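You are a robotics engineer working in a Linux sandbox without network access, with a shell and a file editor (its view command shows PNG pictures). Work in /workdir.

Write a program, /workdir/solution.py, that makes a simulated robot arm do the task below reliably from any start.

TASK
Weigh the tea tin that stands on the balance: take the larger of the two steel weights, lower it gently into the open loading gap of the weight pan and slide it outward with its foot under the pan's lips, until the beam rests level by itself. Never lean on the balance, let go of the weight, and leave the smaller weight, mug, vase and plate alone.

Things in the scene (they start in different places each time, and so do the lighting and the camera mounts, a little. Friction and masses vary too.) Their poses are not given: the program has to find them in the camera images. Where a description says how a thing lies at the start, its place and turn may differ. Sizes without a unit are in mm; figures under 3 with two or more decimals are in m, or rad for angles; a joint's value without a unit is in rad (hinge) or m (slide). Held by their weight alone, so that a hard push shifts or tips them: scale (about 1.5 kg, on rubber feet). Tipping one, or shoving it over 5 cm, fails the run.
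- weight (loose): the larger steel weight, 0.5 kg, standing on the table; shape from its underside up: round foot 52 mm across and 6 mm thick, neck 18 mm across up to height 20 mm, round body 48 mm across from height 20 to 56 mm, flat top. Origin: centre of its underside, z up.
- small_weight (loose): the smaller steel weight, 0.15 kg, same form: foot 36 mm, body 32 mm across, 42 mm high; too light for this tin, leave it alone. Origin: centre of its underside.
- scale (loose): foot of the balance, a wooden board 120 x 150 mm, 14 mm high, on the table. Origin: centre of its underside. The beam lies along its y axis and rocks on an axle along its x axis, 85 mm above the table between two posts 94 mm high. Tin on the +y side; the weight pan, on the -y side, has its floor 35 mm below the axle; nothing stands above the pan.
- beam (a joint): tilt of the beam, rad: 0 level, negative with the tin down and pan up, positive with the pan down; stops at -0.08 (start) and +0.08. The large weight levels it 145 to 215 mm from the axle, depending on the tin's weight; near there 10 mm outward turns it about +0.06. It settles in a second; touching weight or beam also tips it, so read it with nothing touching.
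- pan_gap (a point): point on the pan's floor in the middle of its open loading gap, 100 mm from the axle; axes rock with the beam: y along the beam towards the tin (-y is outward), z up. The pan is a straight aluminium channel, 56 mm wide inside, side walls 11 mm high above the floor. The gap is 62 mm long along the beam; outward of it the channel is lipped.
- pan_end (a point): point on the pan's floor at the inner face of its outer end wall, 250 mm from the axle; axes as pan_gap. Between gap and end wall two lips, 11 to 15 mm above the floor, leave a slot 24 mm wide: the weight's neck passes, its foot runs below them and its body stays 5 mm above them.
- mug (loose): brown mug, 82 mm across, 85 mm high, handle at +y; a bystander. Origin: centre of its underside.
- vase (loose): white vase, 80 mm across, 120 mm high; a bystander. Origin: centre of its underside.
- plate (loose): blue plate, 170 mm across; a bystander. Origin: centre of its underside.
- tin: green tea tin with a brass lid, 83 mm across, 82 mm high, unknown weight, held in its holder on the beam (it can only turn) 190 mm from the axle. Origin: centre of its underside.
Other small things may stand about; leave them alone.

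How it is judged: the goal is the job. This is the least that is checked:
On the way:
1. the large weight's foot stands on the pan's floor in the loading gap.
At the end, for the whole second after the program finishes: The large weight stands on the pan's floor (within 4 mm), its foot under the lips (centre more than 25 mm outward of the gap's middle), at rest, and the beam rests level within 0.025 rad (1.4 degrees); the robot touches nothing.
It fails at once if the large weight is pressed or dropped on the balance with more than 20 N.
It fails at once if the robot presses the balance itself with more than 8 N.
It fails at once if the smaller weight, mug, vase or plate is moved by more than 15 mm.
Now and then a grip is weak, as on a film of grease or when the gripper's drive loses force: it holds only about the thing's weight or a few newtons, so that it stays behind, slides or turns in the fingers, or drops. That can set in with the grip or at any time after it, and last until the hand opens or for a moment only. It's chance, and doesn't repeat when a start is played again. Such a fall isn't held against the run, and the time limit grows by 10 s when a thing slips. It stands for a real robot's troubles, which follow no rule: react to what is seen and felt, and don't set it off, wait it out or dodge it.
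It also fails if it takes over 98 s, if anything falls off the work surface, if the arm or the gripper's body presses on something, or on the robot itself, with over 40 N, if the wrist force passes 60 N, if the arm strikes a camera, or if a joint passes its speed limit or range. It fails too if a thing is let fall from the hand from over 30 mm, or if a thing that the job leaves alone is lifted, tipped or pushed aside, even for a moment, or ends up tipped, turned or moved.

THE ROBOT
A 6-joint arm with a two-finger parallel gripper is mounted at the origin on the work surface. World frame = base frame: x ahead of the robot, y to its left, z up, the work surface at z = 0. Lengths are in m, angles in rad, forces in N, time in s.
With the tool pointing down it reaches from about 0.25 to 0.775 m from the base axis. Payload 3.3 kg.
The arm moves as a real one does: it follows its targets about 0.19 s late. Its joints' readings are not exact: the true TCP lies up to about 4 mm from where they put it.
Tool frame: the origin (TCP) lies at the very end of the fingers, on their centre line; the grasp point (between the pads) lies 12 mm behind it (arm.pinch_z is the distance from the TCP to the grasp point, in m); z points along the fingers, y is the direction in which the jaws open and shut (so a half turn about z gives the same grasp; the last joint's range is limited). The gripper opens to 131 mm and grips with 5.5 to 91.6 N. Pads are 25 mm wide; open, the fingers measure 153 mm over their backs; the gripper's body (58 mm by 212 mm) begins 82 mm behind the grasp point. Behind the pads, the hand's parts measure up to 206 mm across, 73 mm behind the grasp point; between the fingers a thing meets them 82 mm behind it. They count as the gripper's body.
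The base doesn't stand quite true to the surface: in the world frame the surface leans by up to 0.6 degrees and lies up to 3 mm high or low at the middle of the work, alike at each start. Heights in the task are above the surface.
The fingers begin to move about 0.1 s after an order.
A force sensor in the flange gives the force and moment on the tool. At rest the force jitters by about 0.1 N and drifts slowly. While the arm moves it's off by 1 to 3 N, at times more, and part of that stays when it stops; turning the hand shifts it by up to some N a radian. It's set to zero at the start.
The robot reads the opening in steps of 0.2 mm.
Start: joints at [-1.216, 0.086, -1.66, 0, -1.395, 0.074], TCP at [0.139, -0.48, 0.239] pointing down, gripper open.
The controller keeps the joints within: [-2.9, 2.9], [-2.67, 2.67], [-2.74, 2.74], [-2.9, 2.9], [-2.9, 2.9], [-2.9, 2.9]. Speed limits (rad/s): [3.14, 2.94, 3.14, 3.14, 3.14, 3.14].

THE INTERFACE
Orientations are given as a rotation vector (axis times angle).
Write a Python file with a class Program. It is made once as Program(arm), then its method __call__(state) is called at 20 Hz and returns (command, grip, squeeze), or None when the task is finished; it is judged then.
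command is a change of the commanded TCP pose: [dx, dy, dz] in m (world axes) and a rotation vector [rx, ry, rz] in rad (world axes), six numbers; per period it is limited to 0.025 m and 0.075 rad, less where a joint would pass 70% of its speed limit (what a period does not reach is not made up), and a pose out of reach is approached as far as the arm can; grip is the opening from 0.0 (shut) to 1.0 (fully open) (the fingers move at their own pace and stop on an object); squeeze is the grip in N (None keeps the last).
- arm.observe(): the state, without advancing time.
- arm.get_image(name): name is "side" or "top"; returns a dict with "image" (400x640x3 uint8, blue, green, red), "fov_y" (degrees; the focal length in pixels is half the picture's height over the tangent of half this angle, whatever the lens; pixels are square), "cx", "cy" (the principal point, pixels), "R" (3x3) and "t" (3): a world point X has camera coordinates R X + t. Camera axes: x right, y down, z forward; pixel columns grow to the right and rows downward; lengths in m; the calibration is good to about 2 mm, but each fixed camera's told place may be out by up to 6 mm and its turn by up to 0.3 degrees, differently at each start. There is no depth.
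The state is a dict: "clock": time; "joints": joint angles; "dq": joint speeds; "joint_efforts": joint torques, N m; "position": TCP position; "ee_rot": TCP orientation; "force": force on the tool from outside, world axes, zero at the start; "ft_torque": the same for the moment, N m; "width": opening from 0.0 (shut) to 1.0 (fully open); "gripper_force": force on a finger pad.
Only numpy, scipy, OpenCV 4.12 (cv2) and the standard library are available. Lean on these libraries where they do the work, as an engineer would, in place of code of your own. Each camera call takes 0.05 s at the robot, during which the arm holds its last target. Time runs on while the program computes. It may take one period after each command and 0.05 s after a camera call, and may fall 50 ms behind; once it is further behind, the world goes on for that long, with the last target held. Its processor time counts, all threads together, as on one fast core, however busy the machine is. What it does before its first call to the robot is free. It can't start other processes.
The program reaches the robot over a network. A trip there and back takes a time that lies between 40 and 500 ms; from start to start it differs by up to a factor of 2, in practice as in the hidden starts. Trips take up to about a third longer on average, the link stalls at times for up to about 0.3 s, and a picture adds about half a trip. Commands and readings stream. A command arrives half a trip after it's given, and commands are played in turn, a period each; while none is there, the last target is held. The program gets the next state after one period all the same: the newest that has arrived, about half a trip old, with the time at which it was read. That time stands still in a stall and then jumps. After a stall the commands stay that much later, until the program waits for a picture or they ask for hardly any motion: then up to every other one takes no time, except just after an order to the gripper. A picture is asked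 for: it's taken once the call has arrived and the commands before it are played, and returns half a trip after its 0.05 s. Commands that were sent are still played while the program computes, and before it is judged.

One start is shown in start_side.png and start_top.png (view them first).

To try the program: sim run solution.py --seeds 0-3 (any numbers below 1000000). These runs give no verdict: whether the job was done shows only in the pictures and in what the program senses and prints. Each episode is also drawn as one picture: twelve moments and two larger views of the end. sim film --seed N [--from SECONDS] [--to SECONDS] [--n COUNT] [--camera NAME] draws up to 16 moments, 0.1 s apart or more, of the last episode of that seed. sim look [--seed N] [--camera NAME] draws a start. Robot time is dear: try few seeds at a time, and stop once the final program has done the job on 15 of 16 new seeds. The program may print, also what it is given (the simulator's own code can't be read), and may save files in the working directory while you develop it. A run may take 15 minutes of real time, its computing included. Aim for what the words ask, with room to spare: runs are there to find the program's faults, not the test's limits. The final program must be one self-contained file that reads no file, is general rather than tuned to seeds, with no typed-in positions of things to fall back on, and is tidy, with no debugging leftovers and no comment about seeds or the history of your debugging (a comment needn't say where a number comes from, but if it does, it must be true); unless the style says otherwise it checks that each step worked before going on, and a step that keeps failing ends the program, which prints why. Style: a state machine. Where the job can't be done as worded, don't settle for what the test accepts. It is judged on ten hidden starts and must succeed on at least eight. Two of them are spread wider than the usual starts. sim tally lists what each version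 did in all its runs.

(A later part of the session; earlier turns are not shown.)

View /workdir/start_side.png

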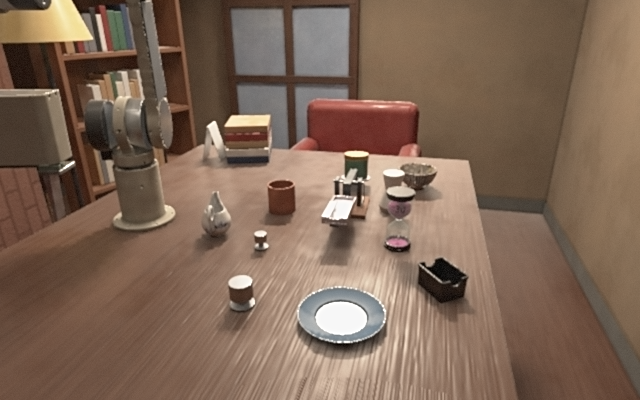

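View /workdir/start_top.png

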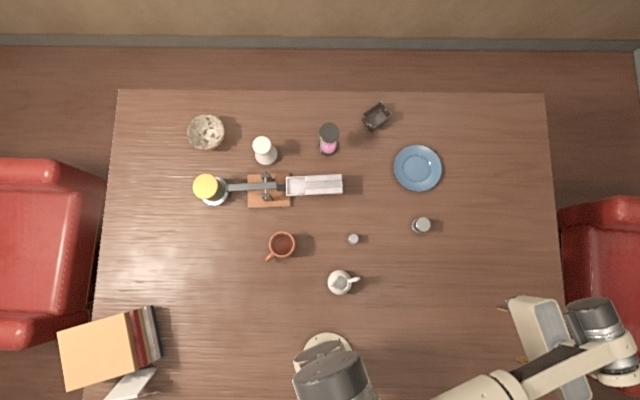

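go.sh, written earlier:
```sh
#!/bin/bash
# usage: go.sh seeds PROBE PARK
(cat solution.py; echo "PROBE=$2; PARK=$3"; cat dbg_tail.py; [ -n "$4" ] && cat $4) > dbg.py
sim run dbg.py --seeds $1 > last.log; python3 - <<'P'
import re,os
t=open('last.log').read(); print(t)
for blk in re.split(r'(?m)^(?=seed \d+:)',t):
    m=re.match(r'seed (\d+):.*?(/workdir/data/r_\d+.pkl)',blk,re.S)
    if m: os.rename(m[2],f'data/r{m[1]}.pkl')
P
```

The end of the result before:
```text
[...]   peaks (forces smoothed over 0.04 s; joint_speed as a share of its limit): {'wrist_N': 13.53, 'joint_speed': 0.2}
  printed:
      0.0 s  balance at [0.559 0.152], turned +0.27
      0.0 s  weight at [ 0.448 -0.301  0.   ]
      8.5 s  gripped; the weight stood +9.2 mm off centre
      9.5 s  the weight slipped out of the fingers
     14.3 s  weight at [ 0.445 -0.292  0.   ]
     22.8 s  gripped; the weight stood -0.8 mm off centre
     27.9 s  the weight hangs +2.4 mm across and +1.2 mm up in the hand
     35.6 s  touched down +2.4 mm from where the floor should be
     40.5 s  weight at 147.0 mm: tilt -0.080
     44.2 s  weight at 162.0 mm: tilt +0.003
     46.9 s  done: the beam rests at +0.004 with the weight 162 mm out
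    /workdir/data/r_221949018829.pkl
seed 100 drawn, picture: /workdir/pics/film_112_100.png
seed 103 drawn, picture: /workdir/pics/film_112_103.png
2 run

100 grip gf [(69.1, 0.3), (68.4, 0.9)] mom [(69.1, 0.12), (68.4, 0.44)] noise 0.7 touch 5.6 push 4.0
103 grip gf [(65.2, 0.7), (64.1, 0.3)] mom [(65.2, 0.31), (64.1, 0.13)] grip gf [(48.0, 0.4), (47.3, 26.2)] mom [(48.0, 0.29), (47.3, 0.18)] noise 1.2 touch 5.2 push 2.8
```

```bash
cd /workdir && cat lg.py; python3 lg.py 103 7.0 10.2
```

```bash
cd /workdir && python3 lg.py 100 6.4 9.4; python3 - <<'P'
import pickle,glob,os,itertools,numpy as np
n=0
for f in sorted(glob.glob('data/r*.pkl'),key=os.path.getmtime):
    d=pickle.load(open(f,'rb')); G=[(k,list(g)) for k,g in itertools.groupby(d['log'],lambda l:l['step'])]
    print(f,[k for k,_ in G if k in('grip','retreat','lift','carry','let_go')])
P
```

```text
import pickle,sys,numpy as np
d=pickle.load(open(f'data/r{sys.argv[1]}.pkl','rb'))
for l in d['log']:
    if float(sys.argv[2])<=l['clock']<=float(sys.argv[3]): print(l['step'],'%.2f'%l['clock'],'w%.1f gf%.1f'%(l['width']*131,l['gripper_force']),(l['position']*1e3).round(1),((l['cmd']-l['position'])*1e3).round(1),l['force'].round(1),l['ft_torque'].round(2),'%.3f'%abs(l['dq']).max())
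grip 7.02 w85.2 gf0.0 [ 443.6 -302.2   28.5] [-0.1  0.2 -0.5] [-2.   2.6  0.3] [ 0.09  0.08 -0.  ] 0.001
grip 7.07 w84.1 gf0.0 [ 443.6 -302.2   28.5] [-0.2  0.2 -0.5] [-2.1  2.5  0.3] [ 0.09  0.09 -0.01] 0.001
grip 7.12 w83.1 gf0.0 [ 443.6 -302.2   28.5] [-0.1  0.2 -0.5] [-2.2  2.7  0.2] [0.09 0.09 0.01] 0.001
grip 7.17 w82.0 gf0.0 [ 443.6 -302.2   28.5] [-0.2  0.1 -0.5] [-2.1  2.5  0.2] [ 0.09  0.09 -0.  ] 0.001
grip 7.22 w81.1 gf0.0 [ 443.6 -302.2   28.5] [-0.2  0.2 -0.5] [-2.1  2.7  0.1] [0.08 0.1  0.01] 0.001
grip 7.27 w80.0 gf0.0 [ 443.6 -302.2   28.5] [-0.1  0.2 -0.5] [-2.1  2.7  0.2] [ 0.1   0.08 -0.  ] 0.001
grip 7.32 w79.1 gf0.0 [ 443.6 -302.2   28.5] [-0.2  0.2 -0.5] [-2.   2.6  0.2] [0.09 0.08 0.01] 0.001
grip 7.36 w78.3 gf0.0 [ 443.6 -302.2   28.5] [-0.2  0.2 -0.5] [-2.1  2.6  0.1] [0.08 0.08 0.01] 0.001
grip 7.42 w77.0 gf0.0 [ 443.6 -302.2   28.5] [-0.2  0.2 -0.5] [-2.   2.6  0. ] [0.09 0.08 0.02] 0.001
grip 7.47 w76.1 gf0.0 [ 443.6 -302.2   28.5] [-0.2  0.2 -0.5] [-2.   2.7  0.1] [ 0.1   0.07 -0.01] 0.000
grip 7.51 w75.4 gf0.0 [ 443.6 -302.2   28.5] [-0.2  0.2 -0.5] [-2.3  2.6  0.1] [ 0.11  0.08 -0.  ] 0.001
grip 7.57 w74.1 gf0.0 [ 443.6 -302.2   28.5] [-0.1  0.1 -0.5] [-2.   2.3  0.3] [0.08 0.08 0.  ] 0.003
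grip 7.61 w73.3 gf0.0 [ 443.5 -302.2   28.4] [-0.1  0.1 -0.4] [-2.   2.4  0.2] [0.1  0.08 0.01] 0.004
grip 7.67 w72.1 gf0.0 [ 443.5 -302.1   28.3] [-0.1  0.1 -0.3] [-1.9  2.9  0. ] [0.11 0.09 0.  ] 0.003
grip 7.72 w71.1 gf0.0 [ 443.4 -302.1   28.2] [-0.   0.1 -0.2] [-1.9  2.7 -0.5] [ 0.11  0.09 -0.  ] 0.001
grip 7.77 w70.0 gf0.0 [ 443.4 -302.1   28.2] [-0.   0.1 -0.2] [-2.   2.8 -0.4] [0.11 0.09 0.01] 0.001
grip 7.82 w69.1 gf0.0 [ 443.4 -302.1   28.2] [-0.   0.1 -0.2] [-1.9  2.6 -0.3] [0.11 0.08 0.02] 0.001
grip 7.87 w68.2 gf0.0 [ 443.4 -302.1   28.2] [-0.   0.1 -0.2] [-1.9  2.5 -0.6] [ 0.12  0.09 -0.  ] 0.001
grip 7.92 w67.1 gf0.0 [ 443.4 -302.1   28.2] [-0.   0.1 -0.2] [-1.9  2.8 -0.3] [0.11 0.09 0.02] 0.001
grip 7.97 w66.1 gf0.0 [ 443.5 -302.1   28.2] [-0.   0.1 -0.2] [-1.9  2.8 -0.4] [0.11 0.08 0.01] 0.002
grip 8.01 w65.2 gf0.7 [ 443.5 -302.2   28.2] [-0.1  0.1 -0.2] [-1.9  0.8 -0.5] [-0.21  0.04 -0.01] 0.006
grip 8.07 w64.1 gf0.3 [ 443.6 -302.2   28.2] [-0.1  0.2 -0.2] [-1.9  1.7 -0.3] [-0.02  0.03 -0.  ] 0.003
grip 8.12 w63.2 gf0.3 [ 443.6 -302.2   28.2] [-0.2  0.2 -0.2] [-1.7  1.5 -0.3] [-0.03  0.05  0.01] 0.003
grip 8.17 w62.1 gf0.3 [ 443.5 -302.2   28.2] [-0.1  0.2 -0.2] [-1.7  1.8  0.1] [-0.04  0.03 -0.  ] 0.004
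grip 8.22 w61.2 gf0.3 [ 443.5 -302.2   28.2] [-0.1  0.1 -0.2] [-1.6  1.6  0.6] [-0.07  0.03  0.  ] 0.004
grip 8.27 w60.0 gf0.3 [ 443.5 -302.2   28.2] [-0.1  0.1 -0.2] [-1.7  1.5  0.4] [-0.07  0.03  0.  ] 0.003
grip 8.32 w59.1 gf0.3 [ 443.5 -302.2   28.2] [-0.1  0.1 -0.2] [-1.6  1.5  0.1] [-0.06  0.03 -0.01] 0.004
grip 8.37 w57.5 gf0.7 [ 443.5 -302.2   28.2] [-0.1  0.2 -0.2] [-1.6 -0.1  0.1] [-0.28  0.   -0.  ] 0.004
grip 8.42 w50.3 gf0.5 [ 443.6 -302.2   28.2] [-0.2  0.2 -0.2] [-1.8  0.8 -0.1] [-0.16  0.03  0.  ] 0.004
lift 8.46 w47.3 gf35.0 [ 443.6 -302.2   28.2] [-0.2  0.2  0.1] [-1.3  1.4  2. ] [ 0.06 -0.1  -0.01] 0.004
lift 8.51 w47.3 gf35.0 [ 443.6 -302.2   28.2] [-0.2  0.2  1. ] [-2.3  1.5  1.6] [-0.13  0.06 -0.01] 0.001
lift 8.57 w47.3 gf35.0 [ 443.6 -302.2   28.2] [-0.2  0.2  2.4] [-2.   1.4  1.9] [-0.12  0.05 -0.01] 0.001
lift 8.62 w47.3 gf35.0 [ 443.6 -302.2   28.2] [-0.2  0.2  4.2] [-2.   1.4  1.8] [-0.11  0.05 -0.01] 0.000
lift 8.67 w47.3 gf18.2 [ 443.5 -302.2   28.2] [-0.1  0.2  6.4] [-2.1  2.1 -0.4] [ 0.06  0.08 -0.02] 0.005
lift 8.70 w47.3 gf15.5 [ 443.5 -302.2   28.2] [-0.1  0.1  8.9] [-2.   2.3  0.2] [0.03 0.04 0.01] 0.000
lift 8.77 w47.3 gf14.8 [ 443.6 -302.2   28.2] [-0.1  0.2 11.6] [-2.1  2.3  0.1] [ 0.02  0.06 -0.  ] 0.000
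lift 8.82 w47.3 gf14.7 [ 443.5 -302.2   28.2] [-0.1  0.2 14.4] [-2.1  2.4  0.3] [0.04 0.05 0.  ] 0.001
lift 8.87 w47.3 gf14.7 [ 443.5 -302.2   28.2] [-0.1  0.1 17.3] [-2.   2.3  0.2] [0.03 0.05 0.  ] 0.000
lift 8.92 w47.3 gf14.7 [ 443.2 -302.    28.3] [ 0.2 -0.  20.1] [-1.7  1.7 -2.1] [-0.09 -0.07 -0.02] 0.066
lift 8.97 w47.3 gf14.7 [ 442.1 -301.4   29.1] [ 1.3 -0.7 22.1] [-2.4  2.6 -1.2] [-0.11 -0.   -0.01] 0.107
lift 9.02 w47.3 gf14.7 [ 441.2 -300.8   30.7] [ 2.2 -1.2 23.2] [-1.5  2.2 -1.2] [-0.11 -0.01  0.01] 0.106
lift 9.05 w47.3 gf14.7 [ 440.8 -300.6   32.3] [ 2.6 -1.5 24.1] [-0.6  3.  -1.7] [-0.06  0.04  0.02] 0.110
lift 9.12 w47.3 gf14.7 [ 440.9 -300.6   36.4] [ 2.5 -1.4 22.2] [-2.6  4.4 -2.7] [0.25 0.13 0.03] 0.124
lift 9.17 w47.3 gf14.7 [ 441.3 -300.9   39.9] [ 2.1 -1.2 20.5] [-2.3  4.5 -3. ] [0.25 0.14 0.03] 0.117
lift 9.22 w47.3 gf14.7 [ 442.  -301.3   43.6] [ 1.4 -0.8 18.2] [-2.1  3.7 -2.2] [0.21 0.15 0.  ] 0.114
lift 9.27 w47.1 gf14.7 [ 442.6 -301.6   47. ] [ 0.8 -0.4 15.6] [-2.2  4.  -2. ] [0.27 0.15 0.01] 0.113
lift 9.32 w47.1 gf14.7 [ 443.  -301.8   50.2] [ 0.4 -0.2 12.8] [-2.6  3.9 -1.8] [0.25 0.15 0.01] 0.107
lift 9.36 w46.7 gf14.7 [ 443.2 -302.    52.7] [ 0.2 -0.1 10.3] [-2.4  4.  -2.1] [ 0.27  0.16 -0.  ] 0.105
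lift 9.42 w45.1 gf15.1 [ 443.4 -302.1   55.8] [-0.   0.   7.2] [-3.1  5.5  7.4] [0.71 0.27 0.01] 0.107
retreat 9.46 w30.3 gf0.0 [ 444.  -302.5   58.4] [-0.6  0.4  4.6] [0.3 2.1 2.7] [ 0.07 -0.08  0.02] 0.087
retreat 9.52 w9.4 gf0.0 [ 444.6 -302.8   60.9] [-1.2  0.8  2.1] [-2.3  2.3 -1.9] [0.13 0.12 0.01] 0.053
retreat 9.57 w3.3 gf0.0 [ 444.3 -302.6   61.8] [-0.9  0.6  1.2] [-2.5  3.  -1.2] [0.15 0.12 0.03] 0.055
retreat 9.62 w1.1 gf0.0 [ 443.8 -302.3   62.2] [-0.4  0.3  0.8] [-2.6  3.2 -0.9] [0.15 0.12 0.  ] 0.034
retreat 9.67 w0.6 gf0.0 [ 443.4 -302.1   62.4] [-0.   0.1  0.6] [-2.3  3.1 -0.6] [0.13 0.11 0.01] 0.018
retreat 9.72 w1.3 gf0.0 [ 443.2 -302.    62.5] [ 0.2 -0.   0.5] [-2.4  3.3 -0.4] [ 0.11  0.11 -0.  ] 0.013
retreat 9.77 w8.3 gf0.0 [ 443.2 -302.    62.6] [ 0.2 -0.1  0.4] [-2.2  2.8 -0.2] [ 0.1   0.1  -0.01] 0.008
retreat 9.80 w15.0 gf0.0 [ 443.2 -302.    62.7] [ 0.2 -0.   0.3] [-2.8  2.6 -0.1] [ 0.09  0.12 -0.01] 0.007
retreat 9.87 w29.6 gf0.0 [ 443.4 -302.1   63. ] [0.1 0.  0. ] [-2.3  2.4 -0.2] [ 0.07  0.1  -0.02] 0.004
retreat 9.92 w41.0 gf0.0 [ 443.4 -302.1   63.1] [-0.   0.1 -0.1] [-2.4  2.5 -0.4] [ 0.09  0.12 -0.02] 0.003
retreat 9.96 w50.6 gf0.0 [ 443.4 -302.1   63.2] [-0.   0.1 -0.2] [-2.5  2.4 -0.3] [ 0.1   0.11 -0.02] 0.002
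retreat 10.02 w58.7 gf0.0 [ 443.4 -302.1   63.2] [-0.   0.1 -0.2] [-2.3  2.5 -0.4] [ 0.1   0.11 -0.02] 0.002
retreat 10.05 w60.4 gf0.0 [ 443.4 -302.1   63.3] [-0.   0.1  0.4] [-2.6  2.2 -0.3] [ 0.1   0.12 -0.02] 0.002
retreat 10.11 w61.5 gf0.0 [ 443.5 -302.1   63.3] [-0.   0.1  2.3] [-2.4  2.4 -0.4] [ 0.1   0.12 -0.01] 0.001
retreat 10.17 w61.9 gf0.0 [ 443.5 -302.1   63.3] [-0.1  0.1  5.2] [-2.6  2.3 -0.3] [ 0.1   0.11 -0.01] 0.000
```

```text
grip 6.42 w86.1 gf0.0 [ 451.8 -341.4   28.4] [-0.1  0.2 -0.4] [2.1 2.7 0.5] [ 0.02 -0.01 -0.  ] 0.001
grip 6.45 w85.5 gf0.0 [ 451.8 -341.4   28.4] [-0.1  0.2 -0.4] [2.  2.7 0.4] [ 0.02 -0.01 -0.01] 0.001
grip 6.52 w84.1 gf0.0 [ 451.8 -341.4   28.4] [-0.1  0.2 -0.4] [1.9 2.6 0.7] [ 0.04 -0.01 -0.01] 0.000
grip 6.56 w83.3 gf0.0 [ 451.8 -341.4   28.4] [-0.1  0.2 -0.4] [2.2 2.6 0.8] [ 0.01 -0.02  0.01] 0.000
grip 6.61 w82.2 gf0.0 [ 451.8 -341.4   28.4] [-0.1  0.2 -0.4] [2.2 2.7 0.9] [ 0.02 -0.01  0.02] 0.001
grip 6.66 w81.3 gf0.0 [ 451.8 -341.4   28.4] [-0.1  0.2 -0.4] [2.1 2.8 0.7] [ 0.02 -0.02 -0.  ] 0.001
grip 6.69 w80.5 gf0.0 [ 451.8 -341.4   28.4] [-0.1  0.2 -0.4] [2.  2.9 0.5] [ 0.01 -0.   -0.01] 0.000
grip 6.76 w79.3 gf0.0 [ 451.8 -341.4   28.4] [-0.1  0.2 -0.4] [1.9 2.7 0.7] [0.02 0.   0.01] 0.001
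grip 6.81 w78.3 gf0.0 [ 451.8 -341.4   28.4] [-0.1  0.2 -0.4] [2.  2.8 0.6] [ 0.02 -0.02  0.  ] 0.000
grip 6.85 w77.6 gf0.0 [ 451.8 -341.4   28.4] [-0.1  0.2 -0.4] [2.  2.7 0.7] [ 0.01 -0.01 -0.01] 0.001
grip 6.91 w76.3 gf0.0 [ 451.8 -341.4   28.4] [-0.1  0.2 -0.4] [1.9 2.7 0.8] [ 0.02  0.   -0.01] 0.001
grip 6.95 w75.6 gf0.0 [ 451.8 -341.4   28.4] [-0.1  0.2 -0.4] [2.1 2.8 0.6] [ 0.03 -0.   -0.  ] 0.000
grip 7.01 w74.3 gf0.0 [ 451.8 -341.4   28.4] [-0.1  0.2 -0.4] [2.  2.8 0.7] [ 0.03 -0.01 -0.  ] 0.000
grip 7.06 w73.3 gf0.0 [ 451.8 -341.4   28.4] [-0.1  0.2 -0.4] [1.9 2.7 0.6] [ 0.03 -0.    0.01] 0.000
grip 7.11 w72.2 gf0.0 [ 451.8 -341.4   28.4] [-0.1  0.2 -0.4] [2.  2.7 0.8] [ 0.02 -0.   -0.01] 0.001
grip 7.16 w71.3 gf0.0 [ 451.8 -341.4   28.4] [-0.1  0.2 -0.4] [2.1 2.8 0.7] [ 0.02 -0.    0.  ] 0.001
grip 7.21 w70.2 gf0.0 [ 451.8 -341.4   28.4] [-0.1  0.2 -0.4] [2.1 2.5 0.7] [ 0.02 -0.02 -0.01] 0.000
grip 7.27 w69.1 gf0.3 [ 451.8 -341.4   28.4] [-0.1  0.2 -0.4] [2.3 3.2 0.8] [ 0.14 -0.03  0.01] 0.002
grip 7.31 w68.4 gf0.9 [ 451.8 -341.4   28.4] [-0.1  0.1 -0.4] [2.5 4.7 1. ] [ 0.45 -0.12  0.01] 0.003
grip 7.37 w67.1 gf0.4 [ 451.8 -341.4   28.4] [-0.1  0.1 -0.4] [2.5 3.5 0.5] [ 0.19 -0.03 -0.  ] 0.002
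grip 7.41 w66.3 gf0.9 [ 451.8 -341.4   28.4] [-0.1  0.1 -0.4] [2.5 5.2 0.7] [ 0.48 -0.13 -0.  ] 0.005
grip 7.46 w65.2 gf0.9 [ 451.8 -341.4   28.4] [-0.1  0.1 -0.4] [2.5 5.  0.5] [ 0.51 -0.12 -0.02] 0.003
grip 7.51 w64.3 gf0.9 [ 451.8 -341.3   28.4] [-0.1  0.1 -0.4] [2.9 5.3 0.9] [ 0.49 -0.11 -0.02] 0.003
grip 7.56 w63.4 gf0.9 [ 451.8 -341.4   28.4] [-0.1  0.1 -0.4] [2.8 5.4 0.8] [ 0.5  -0.12  0.01] 0.005
grip 7.62 w62.1 gf0.4 [ 451.8 -341.4   28.4] [-0.1  0.2 -0.4] [2.4 3.3 0.6] [ 0.19 -0.03  0.01] 0.003
grip 7.67 w60.6 gf0.8 [ 451.8 -341.3   28.4] [-0.1  0.1 -0.4] [2.4 5.3 0.9] [ 0.47 -0.09 -0.01] 0.009
grip 7.71 w54.7 gf0.6 [ 451.8 -341.4   28.4] [-0.1  0.1 -0.4] [2.8 4.8 0.8] [ 0.38 -0.1   0.  ] 0.006
grip 7.74 w48.4 gf0.4 [ 451.8 -341.4   28.4] [-0.1  0.2 -0.4] [2.7 4.  0.5] [ 0.23 -0.07  0.  ] 0.004
lift 7.81 w47.1 gf35.0 [ 451.9 -341.4   28.4] [-0.2  0.2 -0.1] [2.4 3.1 0.1] [ 0.11 -0.07 -0.01] 0.002
lift 7.87 w47.1 gf35.0 [ 451.9 -341.4   28.4] [-0.1  0.2  0.8] [ 2.1  2.7 -0. ] [ 0.09 -0.04 -0.01] 0.001
lift 7.91 w47.1 gf35.0 [ 451.9 -341.4   28.4] [-0.1  0.2  2.2] [ 2.2  2.6 -0. ] [ 0.09 -0.04  0.01] 0.002
lift 7.97 w47.1 gf35.0 [ 451.9 -341.4   28.4] [-0.1  0.2  4. ] [ 2.1  3.  -0.2] [ 0.08 -0.05  0.  ] 0.000
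lift 8.00 w47.1 gf35.0 [ 451.9 -341.4   28.4] [-0.1  0.2  6.2] [ 2.3  2.9 -0.2] [ 0.08 -0.04 -0.01] 0.001
lift 8.05 w47.1 gf35.0 [ 451.9 -341.4   28.4] [-0.1  0.2  8.7] [2.2 2.8 0. ] [ 0.08 -0.05 -0.01] 0.000
lift 8.11 w47.1 gf35.0 [ 451.9 -341.4   28.4] [-0.1  0.2 11.3] [ 2.2  2.7 -0.1] [ 0.09 -0.06  0.01] 0.001
lift 8.15 w47.1 gf35.0 [ 451.9 -341.4   28.4] [-0.2  0.2 14.2] [ 2.2  2.8 -0.1] [ 0.1  -0.05  0.  ] 0.001
lift 8.20 w47.1 gf35.0 [ 451.9 -341.4   28.4] [-0.1  0.2 17.1] [ 2.1  2.6 -0.1] [ 0.08 -0.04 -0.02] 0.001
lift 8.26 w47.1 gf35.0 [ 451.9 -341.4   28.4] [-0.1  0.2 20. ] [ 2.3  2.9 -0.2] [ 0.09 -0.05  0.  ] 0.000
lift 8.31 w47.1 gf35.0 [ 451.8 -341.4   28.4] [-0.   0.2 22.8] [ 3.7  1.9 -2.7] [-0.12 -0.2   0.  ] 0.031
lift 8.36 w47.1 gf35.0 [ 450.8 -340.7   28.8] [ 0.9 -0.5 25.1] [ 2.6  1.3 -4.9] [-0.03 -0.07 -0.  ] 0.102
lift 8.42 w47.1 gf35.0 [ 449.5 -339.9   30.4] [ 2.2 -1.3 26. ] [ 2.5  3.4 -6. ] [ 0.04 -0.01 -0.02] 0.106
lift 8.47 w47.1 gf35.0 [ 448.9 -339.4   32.6] [ 2.9 -1.8 26. ] [ 2.2  2.6 -5.5] [ 0.05  0.01 -0.01] 0.106
lift 8.51 w47.1 gf35.0 [ 448.8 -339.4   35. ] [ 2.9 -1.8 25.4] [ 2.   2.7 -5.1] [0.07 0.03 0.01] 0.109
lift 8.56 w47.1 gf35.0 [ 449.3 -339.7   38.6] [ 2.4 -1.5 23.2] [ 2.3  2.2 -4.6] [ 0.04 -0.03  0.01] 0.110
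lift 8.60 w47.1 gf35.0 [ 450.  -340.2   41.8] [ 1.7 -1.  20.8] [ 2.6  3.  -5.3] [ 0.03 -0.05 -0.  ] 0.108
lift 8.66 w47.1 gf35.0 [ 450.9 -340.8   46.2] [ 0.9 -0.4 16.8] [ 2.5  3.2 -4.3] [ 0.01 -0.07 -0.01] 0.109
lift 8.71 w47.1 gf35.0 [ 451.4 -341.1   49.7] [ 0.4 -0.1 13.3] [ 3.2  3.5 -4.8] [ 0.02 -0.05 -0.  ] 0.107
lift 8.77 w47.1 gf35.0 [ 451.6 -341.3   53.1] [0.1 0.1 9.9] [ 3.3  2.1 -5.6] [ 0.02 -0.04  0.  ] 0.100
lift 8.81 w47.1 gf35.0 [ 451.7 -341.3   55.3] [-0.   0.1  7.7] [ 2.7  2.3 -5.2] [ 0.02 -0.05  0.01] 0.091
lift 8.86 w47.1 gf35.0 [ 451.8 -341.4   57.5] [-0.1  0.1  5.5] [ 2.1  2.1 -5.2] [ 0.03 -0.04 -0.  ] 0.080
lift 8.91 w47.1 gf35.0 [ 451.8 -341.4   59.4] [-0.1  0.2  3.6] [ 2.7  2.6 -4.2] [ 0.03 -0.04  0.  ] 0.067
lift 8.96 w47.1 gf35.0 [ 451.8 -341.4   60.8] [-0.1  0.2  2.2] [ 2.3  3.1 -3.8] [ 0.04 -0.03  0.01] 0.047
lift 9.01 w47.1 gf35.0 [ 451.9 -341.4   61.9] [-0.1  0.2  1.1] [ 2.3  3.  -3.6] [ 0.04 -0.04 -0.  ] 0.031
lift 9.06 w47.1 gf35.0 [ 451.9 -341.4   62.5] [-0.1  0.2  0.5] [ 2.2  3.3 -4.2] [ 0.03 -0.03 -0.01] 0.021
lift 9.12 w47.1 gf35.0 [ 451.8 -341.4   62.8] [-0.1  0.2  0.2] [ 1.9  3.  -4.5] [ 0.03 -0.04 -0.  ] 0.013
lift 9.16 w47.1 gf35.0 [ 451.7 -341.3   62.9] [-0.   0.1  0.1] [ 1.9  3.1 -4.4] [ 0.03 -0.01 -0.01] 0.007
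lift 9.21 w47.1 gf35.0 [ 451.7 -341.3   63. ] [0.1 0.1 0. ] [ 2.4  2.9 -4.3] [ 0.02 -0.02  0.  ] 0.006
lift 9.25 w47.1 gf35.0 [ 451.7 -341.3   63. ] [ 0.1  0.1 -0. ] [ 2.5  3.2 -4.2] [ 0.02 -0.02  0.  ] 0.004
lift 9.32 w47.1 gf35.0 [ 451.7 -341.3   63.1] [ 0.1  0.1 -0.1] [ 2.4  2.6 -4.4] [ 0.04 -0.03  0.  ] 0.001
carry 9.37 w47.1 gf35.0 [ 451.7 -341.3   63.1] [ 0.1  0.1 -0.1] [ 2.7  2.9 -4.6] [ 0.03 -0.02  0.01] 0.001
data/r0.pkl ['grip', 'lift', 'carry']
data/r2.pkl ['grip', 'lift', 'carry', 'let_go']
data/r3.pkl ['grip', 'lift', 'carry', 'let_go']
data/r1.pkl ['grip', 'lift', 'carry', 'let_go']
data/r6.pkl ['grip', 'lift', 'carry', 'let_go']
data/r4.pkl ['grip', 'lift', 'carry', 'let_go']
data/r5.pkl ['grip', 'lift', 'carry', 'let_go']
data/r7.pkl ['grip', 'lift', 'carry', 'retreat', 'grip', 'lift', 'carry', 'retreat', 'grip', 'lift', 'carry', 'let_go']
data/r12.pkl ['grip', 'retreat', 'grip', 'lift', 'carry', 'let_go']
data/r23.pkl ['grip', 'retreat', 'grip', 'lift', 'carry', 'let_go']
data/r30.pkl ['grip', 'lift', 'carry', 'retreat']
data/r31.pkl ['grip', 'lift', 'carry', 'let_go']
data/r32.pkl ['grip', 'lift', 'carry', 'let_go']
data/r33.pkl ['grip', 'lift', 'carry', 'retreat', 'grip', 'lift', 'carry']
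data/r34.pkl ['grip', 'lift', 'carry', 'retreat']
data/r38.pkl ['grip', 'lift', 'carry', 'retreat']
data/r35.pkl ['grip', 'lift', 'carry', 'retreat']
data/r36.pkl ['grip', 'lift', 'carry', 'let_go']
data/r37.pkl ['grip', 'lift', 'carry', 'let_go']
data/r41.pkl ['grip', 'lift', 'carry', 'let_go']
data/r42.pkl ['grip', 'lift', 'carry', 'let_go']
data/r43.pkl ['grip', 'lift', 'carry', 'let_go']
data/r40.pkl ['grip', 'lift', 'carry', 'let_go']
data/r47.pkl ['grip', 'lift', 'carry', 'let_go']
data/r72.pkl ['grip', 'retreat', 'grip', 'lift', 'retreat', 'grip', 'lift', 'carry', 'let_go']
data/r100.pkl ['grip', 'lift', 'carry', 'let_go']
data/r103.pkl ['grip', 'lift', 'retreat', 'grip', 'lift', 'carry', 'let_go']
```

```bash
cd /workdir && sim run solution.py --seeds 104-109
```

```text
seed 104: ran (38.2 s, 0.25 s of it while the program computed)
  peaks (forces smoothed over 0.04 s; joint_speed as a share of its limit): {'wrist_N': 5.77, 'joint_speed': 0.32}
  printed:
      0.0 s  balance at [0.545 0.197], turned -0.08
      0.0 s  weight at [ 0.484 -0.153  0.   ]
      8.4 s  gripped; the weight stood +1.5 mm off centre
     13.8 s  the weight hangs -0.5 mm across and +1.4 mm up in the hand
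     21.8 s  touched down +2.2 mm from where the floor should be
     26.8 s  weight at 147.0 mm: tilt -0.081
     30.9 s  weight at 162.0 mm: tilt -0.008
     34.0 s  weight at 163.2 mm: tilt +0.001
     36.8 s  done: the beam rests at +0.003 with the weight 163 mm out
seed 105: ran (54.36 s, 0.29 s of it while the program computed)
  peaks (forces smoothed over 0.04 s; joint_speed as a share of its limit): {'wrist_N': 6.1, 'joint_speed': 0.37}
  printed:
      0.0 s  balance at [0.63  0.211], turned +0.10
      0.0 s  weight at [ 0.484 -0.037  0.   ]
      8.6 s  gripped; the weight stood +6.3 mm off centre
     13.3 s  the weight hangs +0.2 mm across and -1.6 mm up in the hand
     22.5 s  touched down +0.7 mm from where the floor should be
     27.5 s  weight at 147.0 mm: tilt -0.081
     30.5 s  weight at 162.0 mm: tilt -0.081
     33.6 s  weight at 177.0 mm: tilt -0.081
     38.2 s  weight at 192.0 mm: tilt -0.092
     42.5 s  weight at 207.0 mm: tilt +0.074
     47.0 s  weight at 195.3 mm: tilt +0.016
     50.0 s  weight at 192.7 mm: tilt -0.002
     53.0 s  done: the beam rests at -0.002 with the weight 193 mm out
seed 106: ran (74.07 s, 0.25 s of it while the program computed)
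  peaks (forces smoothed over 0.04 s; joint_speed as a share of its limit): {'wrist_N': 6.03, 'joint_speed': 0.23}
  printed:
      0.0 s  balance at [0.549 0.187], turned +0.07
      0.0 s  weight at [ 0.538 -0.346  0.   ]
      8.6 s  gripped; the weight stood -4.5 mm off centre
     14.8 s  the weight hangs -1.5 mm across and -3.0 mm up in the hand
     20.3 s  touched down +6.5 mm from where the floor should be
     20.7 s  the foot is not on the floor; lifting it off
     24.4 s  the weight hangs +0.6 mm across and -0.3 mm up in the hand
     29.1 s  touched down +10.5 mm from where the floor should be
     29.5 s  the foot is not on the floor; lifting it off
     33.3 s  the weight hangs -0.0 mm across and -1.0 mm up in the hand
     38.2 s  touched down +9.8 mm from where the floor should be
     38.7 s  the foot is not on the floor; lifting it off
     42.5 s  the weight hangs +0.8 mm across and -1.8 mm up in the hand
     53.8 s  touched down -1.9 mm from where the floor should be
     59.2 s  weight at 147.0 mm: tilt -0.078
     62.3 s  weight at 162.0 mm: tilt -0.077
     65.4 s  weight at 177.0 mm: tilt -0.077
     69.8 s  weight at 192.0 mm: tilt -0.005
     72.7 s  done: the beam rests at -0.005 with the weight 192 mm out
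seed 107: ran (70.43 s, 1.23 s of it while the program computed)
  peaks (forces smoothed over 0.04 s; joint_speed as a share of its limit): {'wrist_N': 5.97, 'joint_speed': 0.34}
  printed:
      0.0 s  balance at [0.501 0.161], turned +0.22
      0.0 s  weight at [ 0.546 -0.058  0.   ]
     12.1 s  gripped; the weight stood +1.7 mm off centre
     12.1 s  pulling the weight 110 mm out from under the pan
     22.0 s  weight at [ 0.638 -0.122  0.   ]
     29.8 s  gripped; the weight stood -8.7 mm off centre
     34.9 s  the weight hangs -0.6 mm across and +0.6 mm up in the hand
     44.8 s  touched down -0.5 mm from where the floor should be
     49.8 s  weight at 147.0 mm: tilt -0.079
     52.7 s  weight at 162.0 mm: tilt -0.077
     55.7 s  weight at 177.0 mm: tilt -0.076
     59.4 s  weight at 192.0 mm: tilt -0.072
     63.2 s  weight at 203.4 mm: tilt -0.014
     66.2 s  weight at 205.6 mm: tilt +0.005
     69.1 s  done: the beam rests at +0.006 with the weight 206 mm out
seed 108: ran (47.04 s, 0.31 s of it while the program computed)
  peaks (forces smoothed over 0.04 s; joint_speed as a share of its limit): {'wrist_N': 6.11, 'joint_speed': 0.35}
  printed:
      0.0 s  balance at [0.624 0.049], turned +0.02
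      0.0 s  weight at [ 0.508 -0.092  0.   ]
      8.3 s  gripped; the weight stood -4.8 mm off centre
     12.3 s  the weight hangs -1.5 mm across and -1.7 mm up in the hand
     21.8 s  touched down +0.2 mm from where the floor should be
     26.6 s  weight at 147.0 mm: tilt -0.081
     29.5 s  weight at 162.0 mm: tilt -0.082
     32.9 s  weight at 177.0 mm: tilt -0.077
     36.9 s  weight at 192.0 mm: tilt +0.007
     40.2 s  weight at 190.8 mm: tilt +0.007
     43.0 s  weight at 189.7 mm: tilt +0.000
     45.7 s  done: the beam rests at +0.001 with the weight 190 mm out
seed 109: ran (41.4 s, 0.24 s of it while the program computed)
  peaks (forces smoothed over 0.04 s; joint_speed as a share of its limit): {'wrist_N': 5.76, 'joint_speed': 0.19}
  printed:
      0.0 s  balance at [0.523 0.152], turned +0.01
      0.0 s  weight at [ 0.331 -0.273  0.   ]
      8.1 s  gripped; the weight stood -11.2 mm off centre
     13.8 s  the weight hangs +1.3 mm across and -4.2 mm up in the hand
     24.4 s  touched down -1.2 mm from where the floor should be
     29.5 s  weight at 147.0 mm: tilt -0.079
     33.3 s  weight at 162.0 mm: tilt -0.049
     37.1 s  weight at 169.7 mm: tilt -0.004
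     40.0 s  done: the beam rests at -0.003 with the weight 170 mm out
seed 104 drawn, picture: /workdir/pics/film_118_104.png
seed 105 drawn, picture: /workdir/pics/film_118_105.png
seed 106 drawn, picture: /workdir/pics/film_118_106.png
seed 107 drawn, picture: /workdir/pics/film_118_107.png
seed 108 drawn, picture: /workdir/pics/film_118_108.png
seed 109 drawn, picture: /workdir/pics/film_118_109.png
6 run
```

```bash
cd /workdir && cat > inj_n.py <<'P'

_Q = Program
class Program(_Q):
    def back_out(s):
        to_beam = s.balance.rotation().inv()
        g = super().back_out(); n0=s.nudge.copy()
        r = yield from g
        print('nudge', n0*1e3, '->', s.nudge*1e3, 'hold', (s.hold*1e3).round(1))
        return r
P
./go.sh 105 False False; ./go.sh 106 "'end'" False inj_n.py
```

```text
seed 105: ran (45.21 s, 0.21 s of it while the program computed)
  peaks (forces smoothed over 0.04 s; joint_speed as a share of its limit): {'wrist_N': 6.13, 'joint_speed': 0.37}
  printed:
      0.0 s  balance at [0.63  0.211], turned +0.10
      0.0 s  weight at [ 0.484 -0.037  0.   ]
      8.5 s  gripped; the weight stood +6.3 mm off centre
     13.1 s  the weight hangs +0.2 mm across and -1.6 mm up in the hand
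     22.5 s  touched down +0.6 mm from where the floor should be
     27.5 s  weight at 147.0 mm: tilt -0.081
     30.6 s  weight at 162.0 mm: tilt -0.080
     33.6 s  weight at 177.0 mm: tilt -0.081
     37.7 s  weight at 192.0 mm: tilt -0.014
     40.9 s  weight at 194.2 mm: tilt +0.005
     43.8 s  done: the beam rests at +0.005 with the weight 194 mm out
    /workdir/data/r_222199840943.pkl
seed 105 drawn, picture: /workdir/pics/film_119_105.png
1 run

seed 106: ran (37.99 s, 0.21 s of it while the program computed)
  peaks (forces smoothed over 0.04 s; joint_speed as a share of its limit): {'wrist_N': 6.25, 'joint_speed': 0.23}
  printed:
      0.0 s  balance at [0.549 0.187], turned +0.07
      0.0 s  weight at [ 0.538 -0.346  0.   ]
      8.6 s  gripped; the weight stood -4.5 mm off centre
     14.8 s  the weight hangs +1.1 mm across and -1.7 mm up in the hand
     25.9 s  touched down -1.8 mm from where the floor should be
    PROBE room +x 1.1 -x 2.0 inward 8.9 => off across 0.4 along -1.4
    /workdir/data/r_222258040697.pkl
seed 106 drawn, picture: /workdir/pics/film_120_106.png
1 run
```

```bash
cd /workdir && cat > a1.py <<'P'
import pickle,numpy as np,cv2,solution as S
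from scipy.spatial.transform import Rotation as R
np.set_printoptions(linewidth=200,precision=2,suppress=True)
d=pickle.load(open('data/r105.pkl','rb')); b=S.Balance(*d['bal'])
strokes=np.concatenate([S.PAN_RIM[S.PAN_RIM[:,0,1]<-.17],S.PAN_END]); T=S.span(.092,.004); ims=[]
for p in d['pics']:
    if p['step'] in('read','withdraw'):
        v=S.View(p['shot'],d['shift']); sc=v.edges(np.array([b.to_world(strokes,t) for t in T])).mean(-1)
        pk=[(round(T[i],3),round(float(sc[i]),2)) for i in range(len(T)) if sc[i]>=sc[max(i-1,0):i+2].max()]
        print(p['step'],round(p['reach'],3),sorted(pk,key=lambda x:-x[1])[:4])
        c=v.project(b.to_world([0,-.21,-.03],0)).astype(int); ims.append(cv2.resize(p['shot']['image'][c[1]-45:c[1]+35,c[0]-40:c[0]+40],None,fx=4,fy=4,interpolation=cv2.INTER_CUBIC))
d=pickle.load(open('data/r106.pkl','rb')); b=S.Balance(*d['bal'])
p=[p for p in d['pics'] if p['step']=='aim'][0]; v=S.View(p['shot'],d['shift']); rot=R.from_quat(p['rot']); tip=p['st']['position']-p['bias']
und=tip+rot.apply([0,0,S.TIP_HEIGHT]); up=rot*S.hand_rotation(0).inv()
fin=tip+rot.apply(S.box_corners((-0.0125,.024,-0.085),(0.0125,.031,0)))
o,sh=S.weight_outline(up.inv().apply(v.eye-und)); o=o@up.as_matrix().T+und; vis=v.uncovered(o,[fin]); D=up.apply([(1,0,0),(0,0,1)])
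xs=S.span(.005,.0005)
print('     ',xs*1e3)
for z in np.arange(-.005,.0021,.0005): print('%5.1f'%(z*1e3),v.edges(o[vis]+(np.c_[xs,np.full(len(xs),z)]@D)[:,None,None],shading=sh[vis]).mean(-1))
c=v.project(und+[0,0,.03]).astype(int); cr=cv2.resize(p['shot']['image'][c[1]-32:c[1]+32,c[0]-32:c[0]+32],None,fx=10,fy=10,interpolation=cv2.INTER_CUBIC); c2=cr.copy()
for s in v.project(o[vis]+np.array([.0011,-.0017])@D): cv2.polylines(c2,[((s-c+32.5)*10).astype(np.int32)],False,(0,255,0),1)
cv2.imwrite('z.png',np.vstack([np.hstack(ims[-4:]),np.hstack([cr,c2])]))
P
python3 a1.py
```

View /workdir/z.png

```text
read 0.147 [(np.float64(-0.076), 7.64), (np.float64(0.0), 4.53), (np.float64(-0.012), 4.46), (np.float64(-0.028), 3.93)]
read 0.162 [(np.float64(-0.076), 7.53), (np.float64(0.0), 4.49), (np.float64(-0.012), 4.45), (np.float64(-0.028), 3.93)]
read 0.177 [(np.float64(-0.08), 7.71), (np.float64(-0.012), 4.56), (np.float64(0.0), 4.52), (np.float64(-0.028), 3.95)]
read 0.192 [(np.float64(0.004), 7.63), (np.float64(-0.068), 7.42), (np.float64(-0.052), 7.12), (np.float64(-0.088), 6.55)]
read 0.192 [(np.float64(-0.012), 7.41), (np.float64(-0.088), 7.26), (np.float64(-0.072), 6.8), (np.float64(-0.032), 6.21)]
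read 0.192 [(np.float64(-0.012), 7.26), (np.float64(-0.088), 7.23), (np.float64(-0.072), 6.65), (np.float64(-0.028), 6.19)]
read 0.194 [(np.float64(0.008), 7.43), (np.float64(-0.06), 7.23), (np.float64(-0.076), 6.79), (np.float64(-0.048), 6.67)]
read 0.194 [(np.float64(0.008), 7.43), (np.float64(-0.06), 7.01), (np.float64(-0.076), 6.82), (np.float64(-0.048), 6.47)]
withdraw 0.194 [(np.float64(0.008), 7.92), (np.float64(-0.056), 7.35), (np.float64(-0.048), 7.21), (np.float64(-0.08), 6.82)]
withdraw 0.194 [(np.float64(0.008), 7.93), (np.float64(-0.06), 7.34), (np.float64(-0.048), 7.24), (np.float64(-0.08), 6.83)]
      [-5.  -4.5 -4.  -3.5 -3.  -2.5 -2.  -1.5 -1.  -0.5 -0.   0.5  1.   1.5  2.   2.5  3.   3.5  4.   4.5  5. ]
 -5.0 [2.63 2.76 2.87 2.96 3.02 3.09 3.15 3.19 3.07 3.07 3.04 2.99 2.91 2.81 2.69 2.55 2.4  2.24 2.   1.68 1.59]
 -4.5 [2.66 2.8  2.91 3.   3.08 3.15 3.22 3.14 3.17 3.17 3.15 3.11 3.04 2.94 2.83 2.7  2.55 2.4  2.26 2.01 1.78]
 -4.0 [2.68 2.82 2.94 3.04 3.12 3.2  3.2  3.13 3.25 3.26 3.25 3.21 3.29 3.2  3.1  2.98 2.7  2.56 2.42 2.28 2.13]
 -3.5 [2.67 2.82 2.95 3.06 3.06 3.16 3.11 3.34 3.38 3.4  3.39 3.37 3.4  3.32 3.22 3.12 2.99 2.85 2.71 2.57 2.41]
 -3.0 [2.64 2.8  2.93 2.96 3.22 3.32 3.29 3.37 3.43 3.45 3.47 3.45 3.41 3.35 3.35 3.25 3.13 3.   2.86 2.72 2.56]
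 -2.5 [2.61 2.76 2.91 3.1  3.22 3.33 3.3  3.39 3.45 3.49 3.51 3.51 3.48 3.44 3.37 3.29 3.18 3.13 2.99 2.85 2.69]
 -2.0 [2.49 2.71 3.02 3.08 3.21 3.34 3.31 3.4  3.47 3.51 3.54 3.55 3.53 3.5  3.45 3.37 3.28 3.16 3.1  2.96 2.81]
 -1.5 [2.48 2.58 2.97 3.04 3.19 3.33 3.31 3.4  3.47 3.52 3.56 3.58 3.57 3.54 3.49 3.42 3.33 3.23 3.11 2.98 2.9 ]
 -1.0 [2.35 2.55 2.81 2.98 3.14 3.29 3.28 3.38 3.45 3.51 3.55 3.58 3.58 3.56 3.51 3.44 3.36 3.26 3.16 3.04 2.9 ]
 -0.5 [2.29 2.38 2.63 2.78 3.06 3.21 3.22 3.33 3.41 3.48 3.53 3.56 3.57 3.55 3.51 3.44 3.36 3.26 3.16 3.06 2.93]
 -0.0 [2.2  2.25 2.4  2.58 2.82 3.11 3.26 3.25 3.34 3.42 3.47 3.51 3.52 3.51 3.48 3.42 3.34 3.24 3.14 3.04 2.92]
  0.5 [2.17 2.22 2.28 2.27 2.6  2.86 3.14 3.27 3.25 3.32 3.39 3.42 3.44 3.44 3.41 3.36 3.29 3.19 3.09 2.98 3.02]
  1.0 [2.14 2.19 2.24 2.31 2.3  2.54 2.86 3.12 3.11 3.2  3.27 3.31 3.33 3.33 3.3  3.26 3.19 3.11 3.01 2.9  2.93]
  1.5 [2.12 2.16 2.21 2.27 2.25 2.34 2.56 2.77 3.08 3.19 3.14 3.18 3.21 3.2  3.12 3.09 3.03 2.95 2.86 2.76 2.79]
  2.0 [2.1  2.14 2.18 2.24 2.21 2.3  2.37 2.56 2.75 3.02 3.11 3.18 3.07 3.02 3.01 2.97 2.92 2.86 2.77 2.68 2.71]
```

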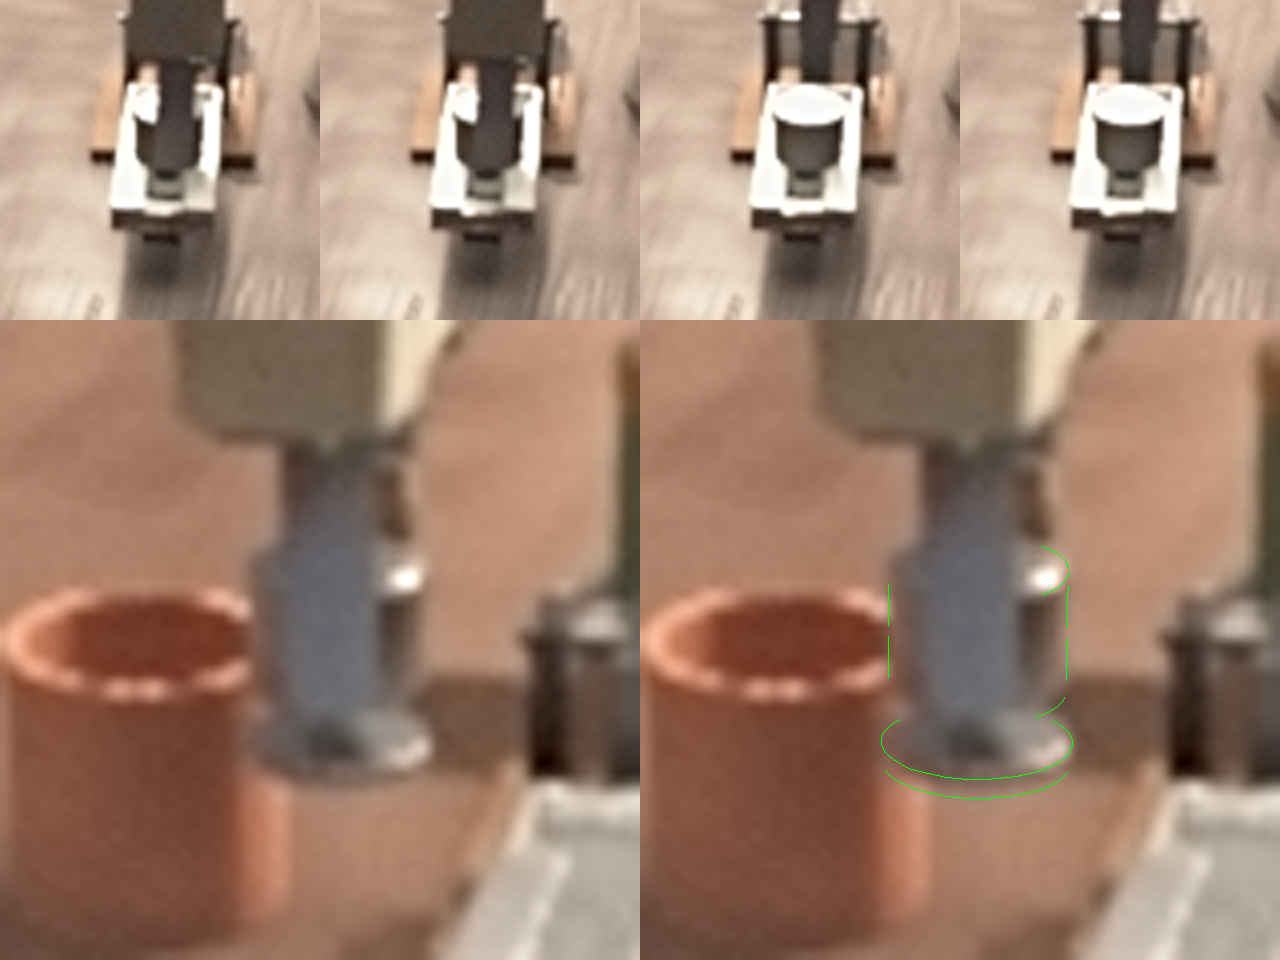

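```bash
cd /workdir && cat > a2.py <<'P'
import pickle,glob,numpy as np,cv2,solution as S
np.set_printoptions(linewidth=220,precision=1,suppress=True)
strokes=np.concatenate([S.PAN_RIM[S.PAN_RIM[:,0,1]<-.17],S.PAN_END])
print(np.round(strokes[:,[0,-1]].reshape(len(strokes),-1)*1e3,1))
def steps(v,st):
    px=v.project(st); t=np.gradient(px,axis=-2); t/=np.linalg.norm(t,axis=-1,keepdims=True)
    gx,gy=(v.lookup(l,px,cv2.INTER_CUBIC) for l in v.gradients)
    s=(gx*t[...,1:]-gy*t[...,:1]).mean(-2); return s
rows=[]
import os
for k in range(80):
    d=pickle.load(open(f'data/s{k}.pkl','rb'))
    if k==0: print(type(d), d.keys() if hasattr(d,'keys') else len(d))
    top,shot=S.View(d['top']),d['side']
    b,sh=S.find_balance(S.TableMap(top),S.View(shot)); v=S.View(shot,sh); t=S.read_tilt(v,b)
    rows.append(steps(v,b.to_world(strokes,t)).mean(-1))
rows=np.array(rows); print(rows.min(0)); print(np.median(rows,0)); print(rows.max(0)); print((rows>0).mean(0)*100)
P
python3 a2.py
```

```text
[[ -33.6 -176.   -20.   -33.6 -210.   -20. ]
 [ -33.6 -216.   -20.   -33.6 -250.   -20. ]
 [ -14.  -255.   -21.2  -30.  -255.   -21.2]
 [  33.6 -176.   -20.    33.6 -210.   -20. ]
 [  33.6 -216.   -20.    33.6 -250.   -20. ]
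 [  14.  -255.   -21.2   30.  -255.   -21.2]
 [ -14.  -255.   -38.5  -30.  -255.   -38.5]
 [  14.  -255.   -38.5   30.  -255.   -38.5]
 [  -9.  -255.   -25.2    9.  -255.   -25.2]
 [  -9.  -255.   -38.5    9.  -255.   -38.5]
 [  -9.  -255.   -45.5    9.  -255.   -45.5]]
<class 'dict'> dict_keys(['st', 'top', 'side'])
Traceback (most recent call last):
  File "/workdir/a2.py", line 14, in <module>
    top,shot=S.View(d['top']),d['side']
             ~~~~~~^^^^^^^^^^
  File "/workdir/solution.py", line 202, in __init__
    self.image = shot["image"].astype(np.float32)
                 ~~~~^^^^^^^^^
TypeError: list indices must be integers or slices, not str
```

```bash
cd /workdir && sed -i "s/S.View(d\['top'\]),d\['side'\]/S.View(d['top'][0]),d['side'][0]/" a2.py && python3 a2.py | tail -5
```

```text
<class 'dict'> dict_keys(['st', 'top', 'side'])
[  4.2   6.6 -66.9 -87.6 -92.4  15.3 -23.5 -37.9  14.3   5.  -57.7]
[ 39.6  50.1 -50.3 -46.3 -54.4  49.8   0.5   4.3  53.4  21.  -15.3]
[ 79.2  76.9 -13.8   3.6 -12.3  67.4  38.4  28.2  75.6  39.2  -2.3]
[100.  100.    0.    1.2   0.  100.   51.2  58.8 100.  100.    0. ]
```

```bash
cd /workdir && cat > a3.py <<'P'
import pickle,glob,numpy as np,cv2,solution as S
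np.set_printoptions(linewidth=220,precision=2,suppress=True)
strokes=np.concatenate([S.PAN_RIM[S.PAN_RIM[:,0,1]<-.17],S.PAN_END])
def steps(v,st):
    px=v.project(st); t=np.gradient(px,axis=-2); t/=np.linalg.norm(t,axis=-1,keepdims=True)
    gx,gy=(v.lookup(l,px,cv2.INTER_CUBIC) for l in v.gradients)
    return (gx*t[...,1:]-gy*t[...,:1]).mean(-2)
def sc(s,sh,mode):
    m=np.sqrt(np.linalg.norm(s,axis=-1)); a=sh*s.sum(-1)
    if mode=='hard': return m*np.where(a<0,-.5,1)
    return m*np.where(sh==0,1,.25+.75*np.tanh(a/mode))
V={'none':np.zeros(11),'top3':np.array([0,0,-1,0,0,1,0,0,1,0,0]),'top3+bar':np.array([0,0,-1,0,0,1,0,0,1,1,-1]),'all':np.array([1,1,-1,-1,-1,1,0,0,1,1,-1])}
T=S.span(.092,.001)
for f in sorted(glob.glob('data/r[0-9]*.pkl')):
    d=pickle.load(open(f,'rb')); b=S.Balance(*d['bal']); W=np.array([b.to_world(strokes,t) for t in T]); out={k:[] for k in V}; dt={k:[] for k in V}
    for p in d['pics']:
        if p['step'] in('read','withdraw') and p['cam']=='side':
            s=steps(S.View(p['shot'],d['shift']),W); t0=T[sc(s,V['all'],'hard').mean(-1).argmax()]
            for k,sh in V.items():
                q=sc(s,sh,15.).mean(-1); near=abs(T-t0)<.02
                out[k].append(q[near].max()-q[~near].max()); dt[k].append(T[q.argmax()]-t0)
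    if out['none']: print(f,{k:(round(min(v),2),round(float(np.abs(dt[k]).max()),3)) for k,v in out.items()})
P
python3 a3.py | sed 's/np.float[0-9]*//g'
```

```text
data/r1.pkl {'none': ((0.47), 0.009), 'top3': ((0.89), 0.009), 'top3+bar': ((0.91), 0.009), 'all': ((0.95), 0.008)}
data/r100.pkl {'none': ((2.35), 0.0), 'top3': ((2.42), 0.0), 'top3+bar': ((3.37), 0.0), 'all': ((3.37), 0.0)}
data/r103.pkl {'none': ((1.74), 0.0), 'top3': ((2.22), 0.0), 'top3+bar': ((2.25), 0.0), 'all': ((2.25), 0.0)}
data/r105.pkl {'none': ((0.04), 0.0), 'top3': ((0.36), 0.0), 'top3+bar': ((1.29), 0.001), 'all': ((1.29), 0.001)}
data/r12.pkl {'none': ((0.45), 0.002), 'top3': ((1.39), 0.002), 'top3+bar': ((1.64), 0.003), 'all': ((1.45), 0.002)}
data/r2.pkl {'none': ((1.91), 0.0), 'top3': ((2.49), 0.0), 'top3+bar': ((3.04), 0.0), 'all': ((3.04), 0.0)}
data/r23.pkl {'none': ((2.53), 0.0), 'top3': ((2.59), 0.0), 'top3+bar': ((3.27), 0.0), 'all': ((3.27), 0.0)}
data/r3.pkl {'none': ((0.88), 0.0), 'top3': ((2.03), 0.0), 'top3+bar': ((2.07), 0.0), 'all': ((2.07), 0.0)}
data/r31.pkl {'none': ((1.15), 0.0), 'top3': ((1.84), 0.0), 'top3+bar': ((2.43), 0.001), 'all': ((2.43), 0.001)}
data/r32.pkl {'none': ((1.52), 0.0), 'top3': ((1.85), 0.0), 'top3+bar': ((2.0), 0.001), 'all': ((2.0), 0.001)}
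data/r34.pkl {'none': ((0.99), 0.0), 'top3': ((1.88), 0.0), 'top3+bar': ((1.95), 0.0), 'all': ((1.95), 0.0)}
data/r36.pkl {'none': ((1.91), 0.0), 'top3': ((2.06), 0.0), 'top3+bar': ((2.37), 0.001), 'all': ((2.37), 0.001)}
data/r37.pkl {'none': ((1.42), 0.0), 'top3': ((1.76), 0.0), 'top3+bar': ((1.99), 0.001), 'all': ((1.99), 0.001)}
data/r38.pkl {'none': ((1.16), 0.0), 'top3': ((1.2), 0.0), 'top3+bar': ((1.91), 0.0), 'all': ((1.91), 0.0)}
data/r4.pkl {'none': ((1.25), 0.0), 'top3': ((1.88), 0.0), 'top3+bar': ((2.05), 0.001), 'all': ((2.33), 0.001)}
data/r47.pkl {'none': ((1.4), 0.0), 'top3': ((1.52), 0.001), 'top3+bar': ((2.0), 0.001), 'all': ((2.0), 0.001)}
data/r5.pkl {'none': ((0.23), 0.0), 'top3': ((0.74), 0.001), 'top3+bar': ((0.89), 0.001), 'all': ((0.86), 0.002)}
data/r6.pkl {'none': ((1.9), 0.0), 'top3': ((1.91), 0.0), 'top3+bar': ((2.69), 0.0), 'all': ((2.69), 0.0)}
data/r7.pkl {'none': ((1.2), 0.005), 'top3': ((1.24), 0.005), 'top3+bar': ((1.62), 0.004), 'all': ((1.7), 0.004)}
data/r72.pkl {'none': ((0.98), 0.0), 'top3': ((1.97), 0.0), 'top3+bar': ((2.06), 0.001), 'all': ((2.09), 0.001)}
```

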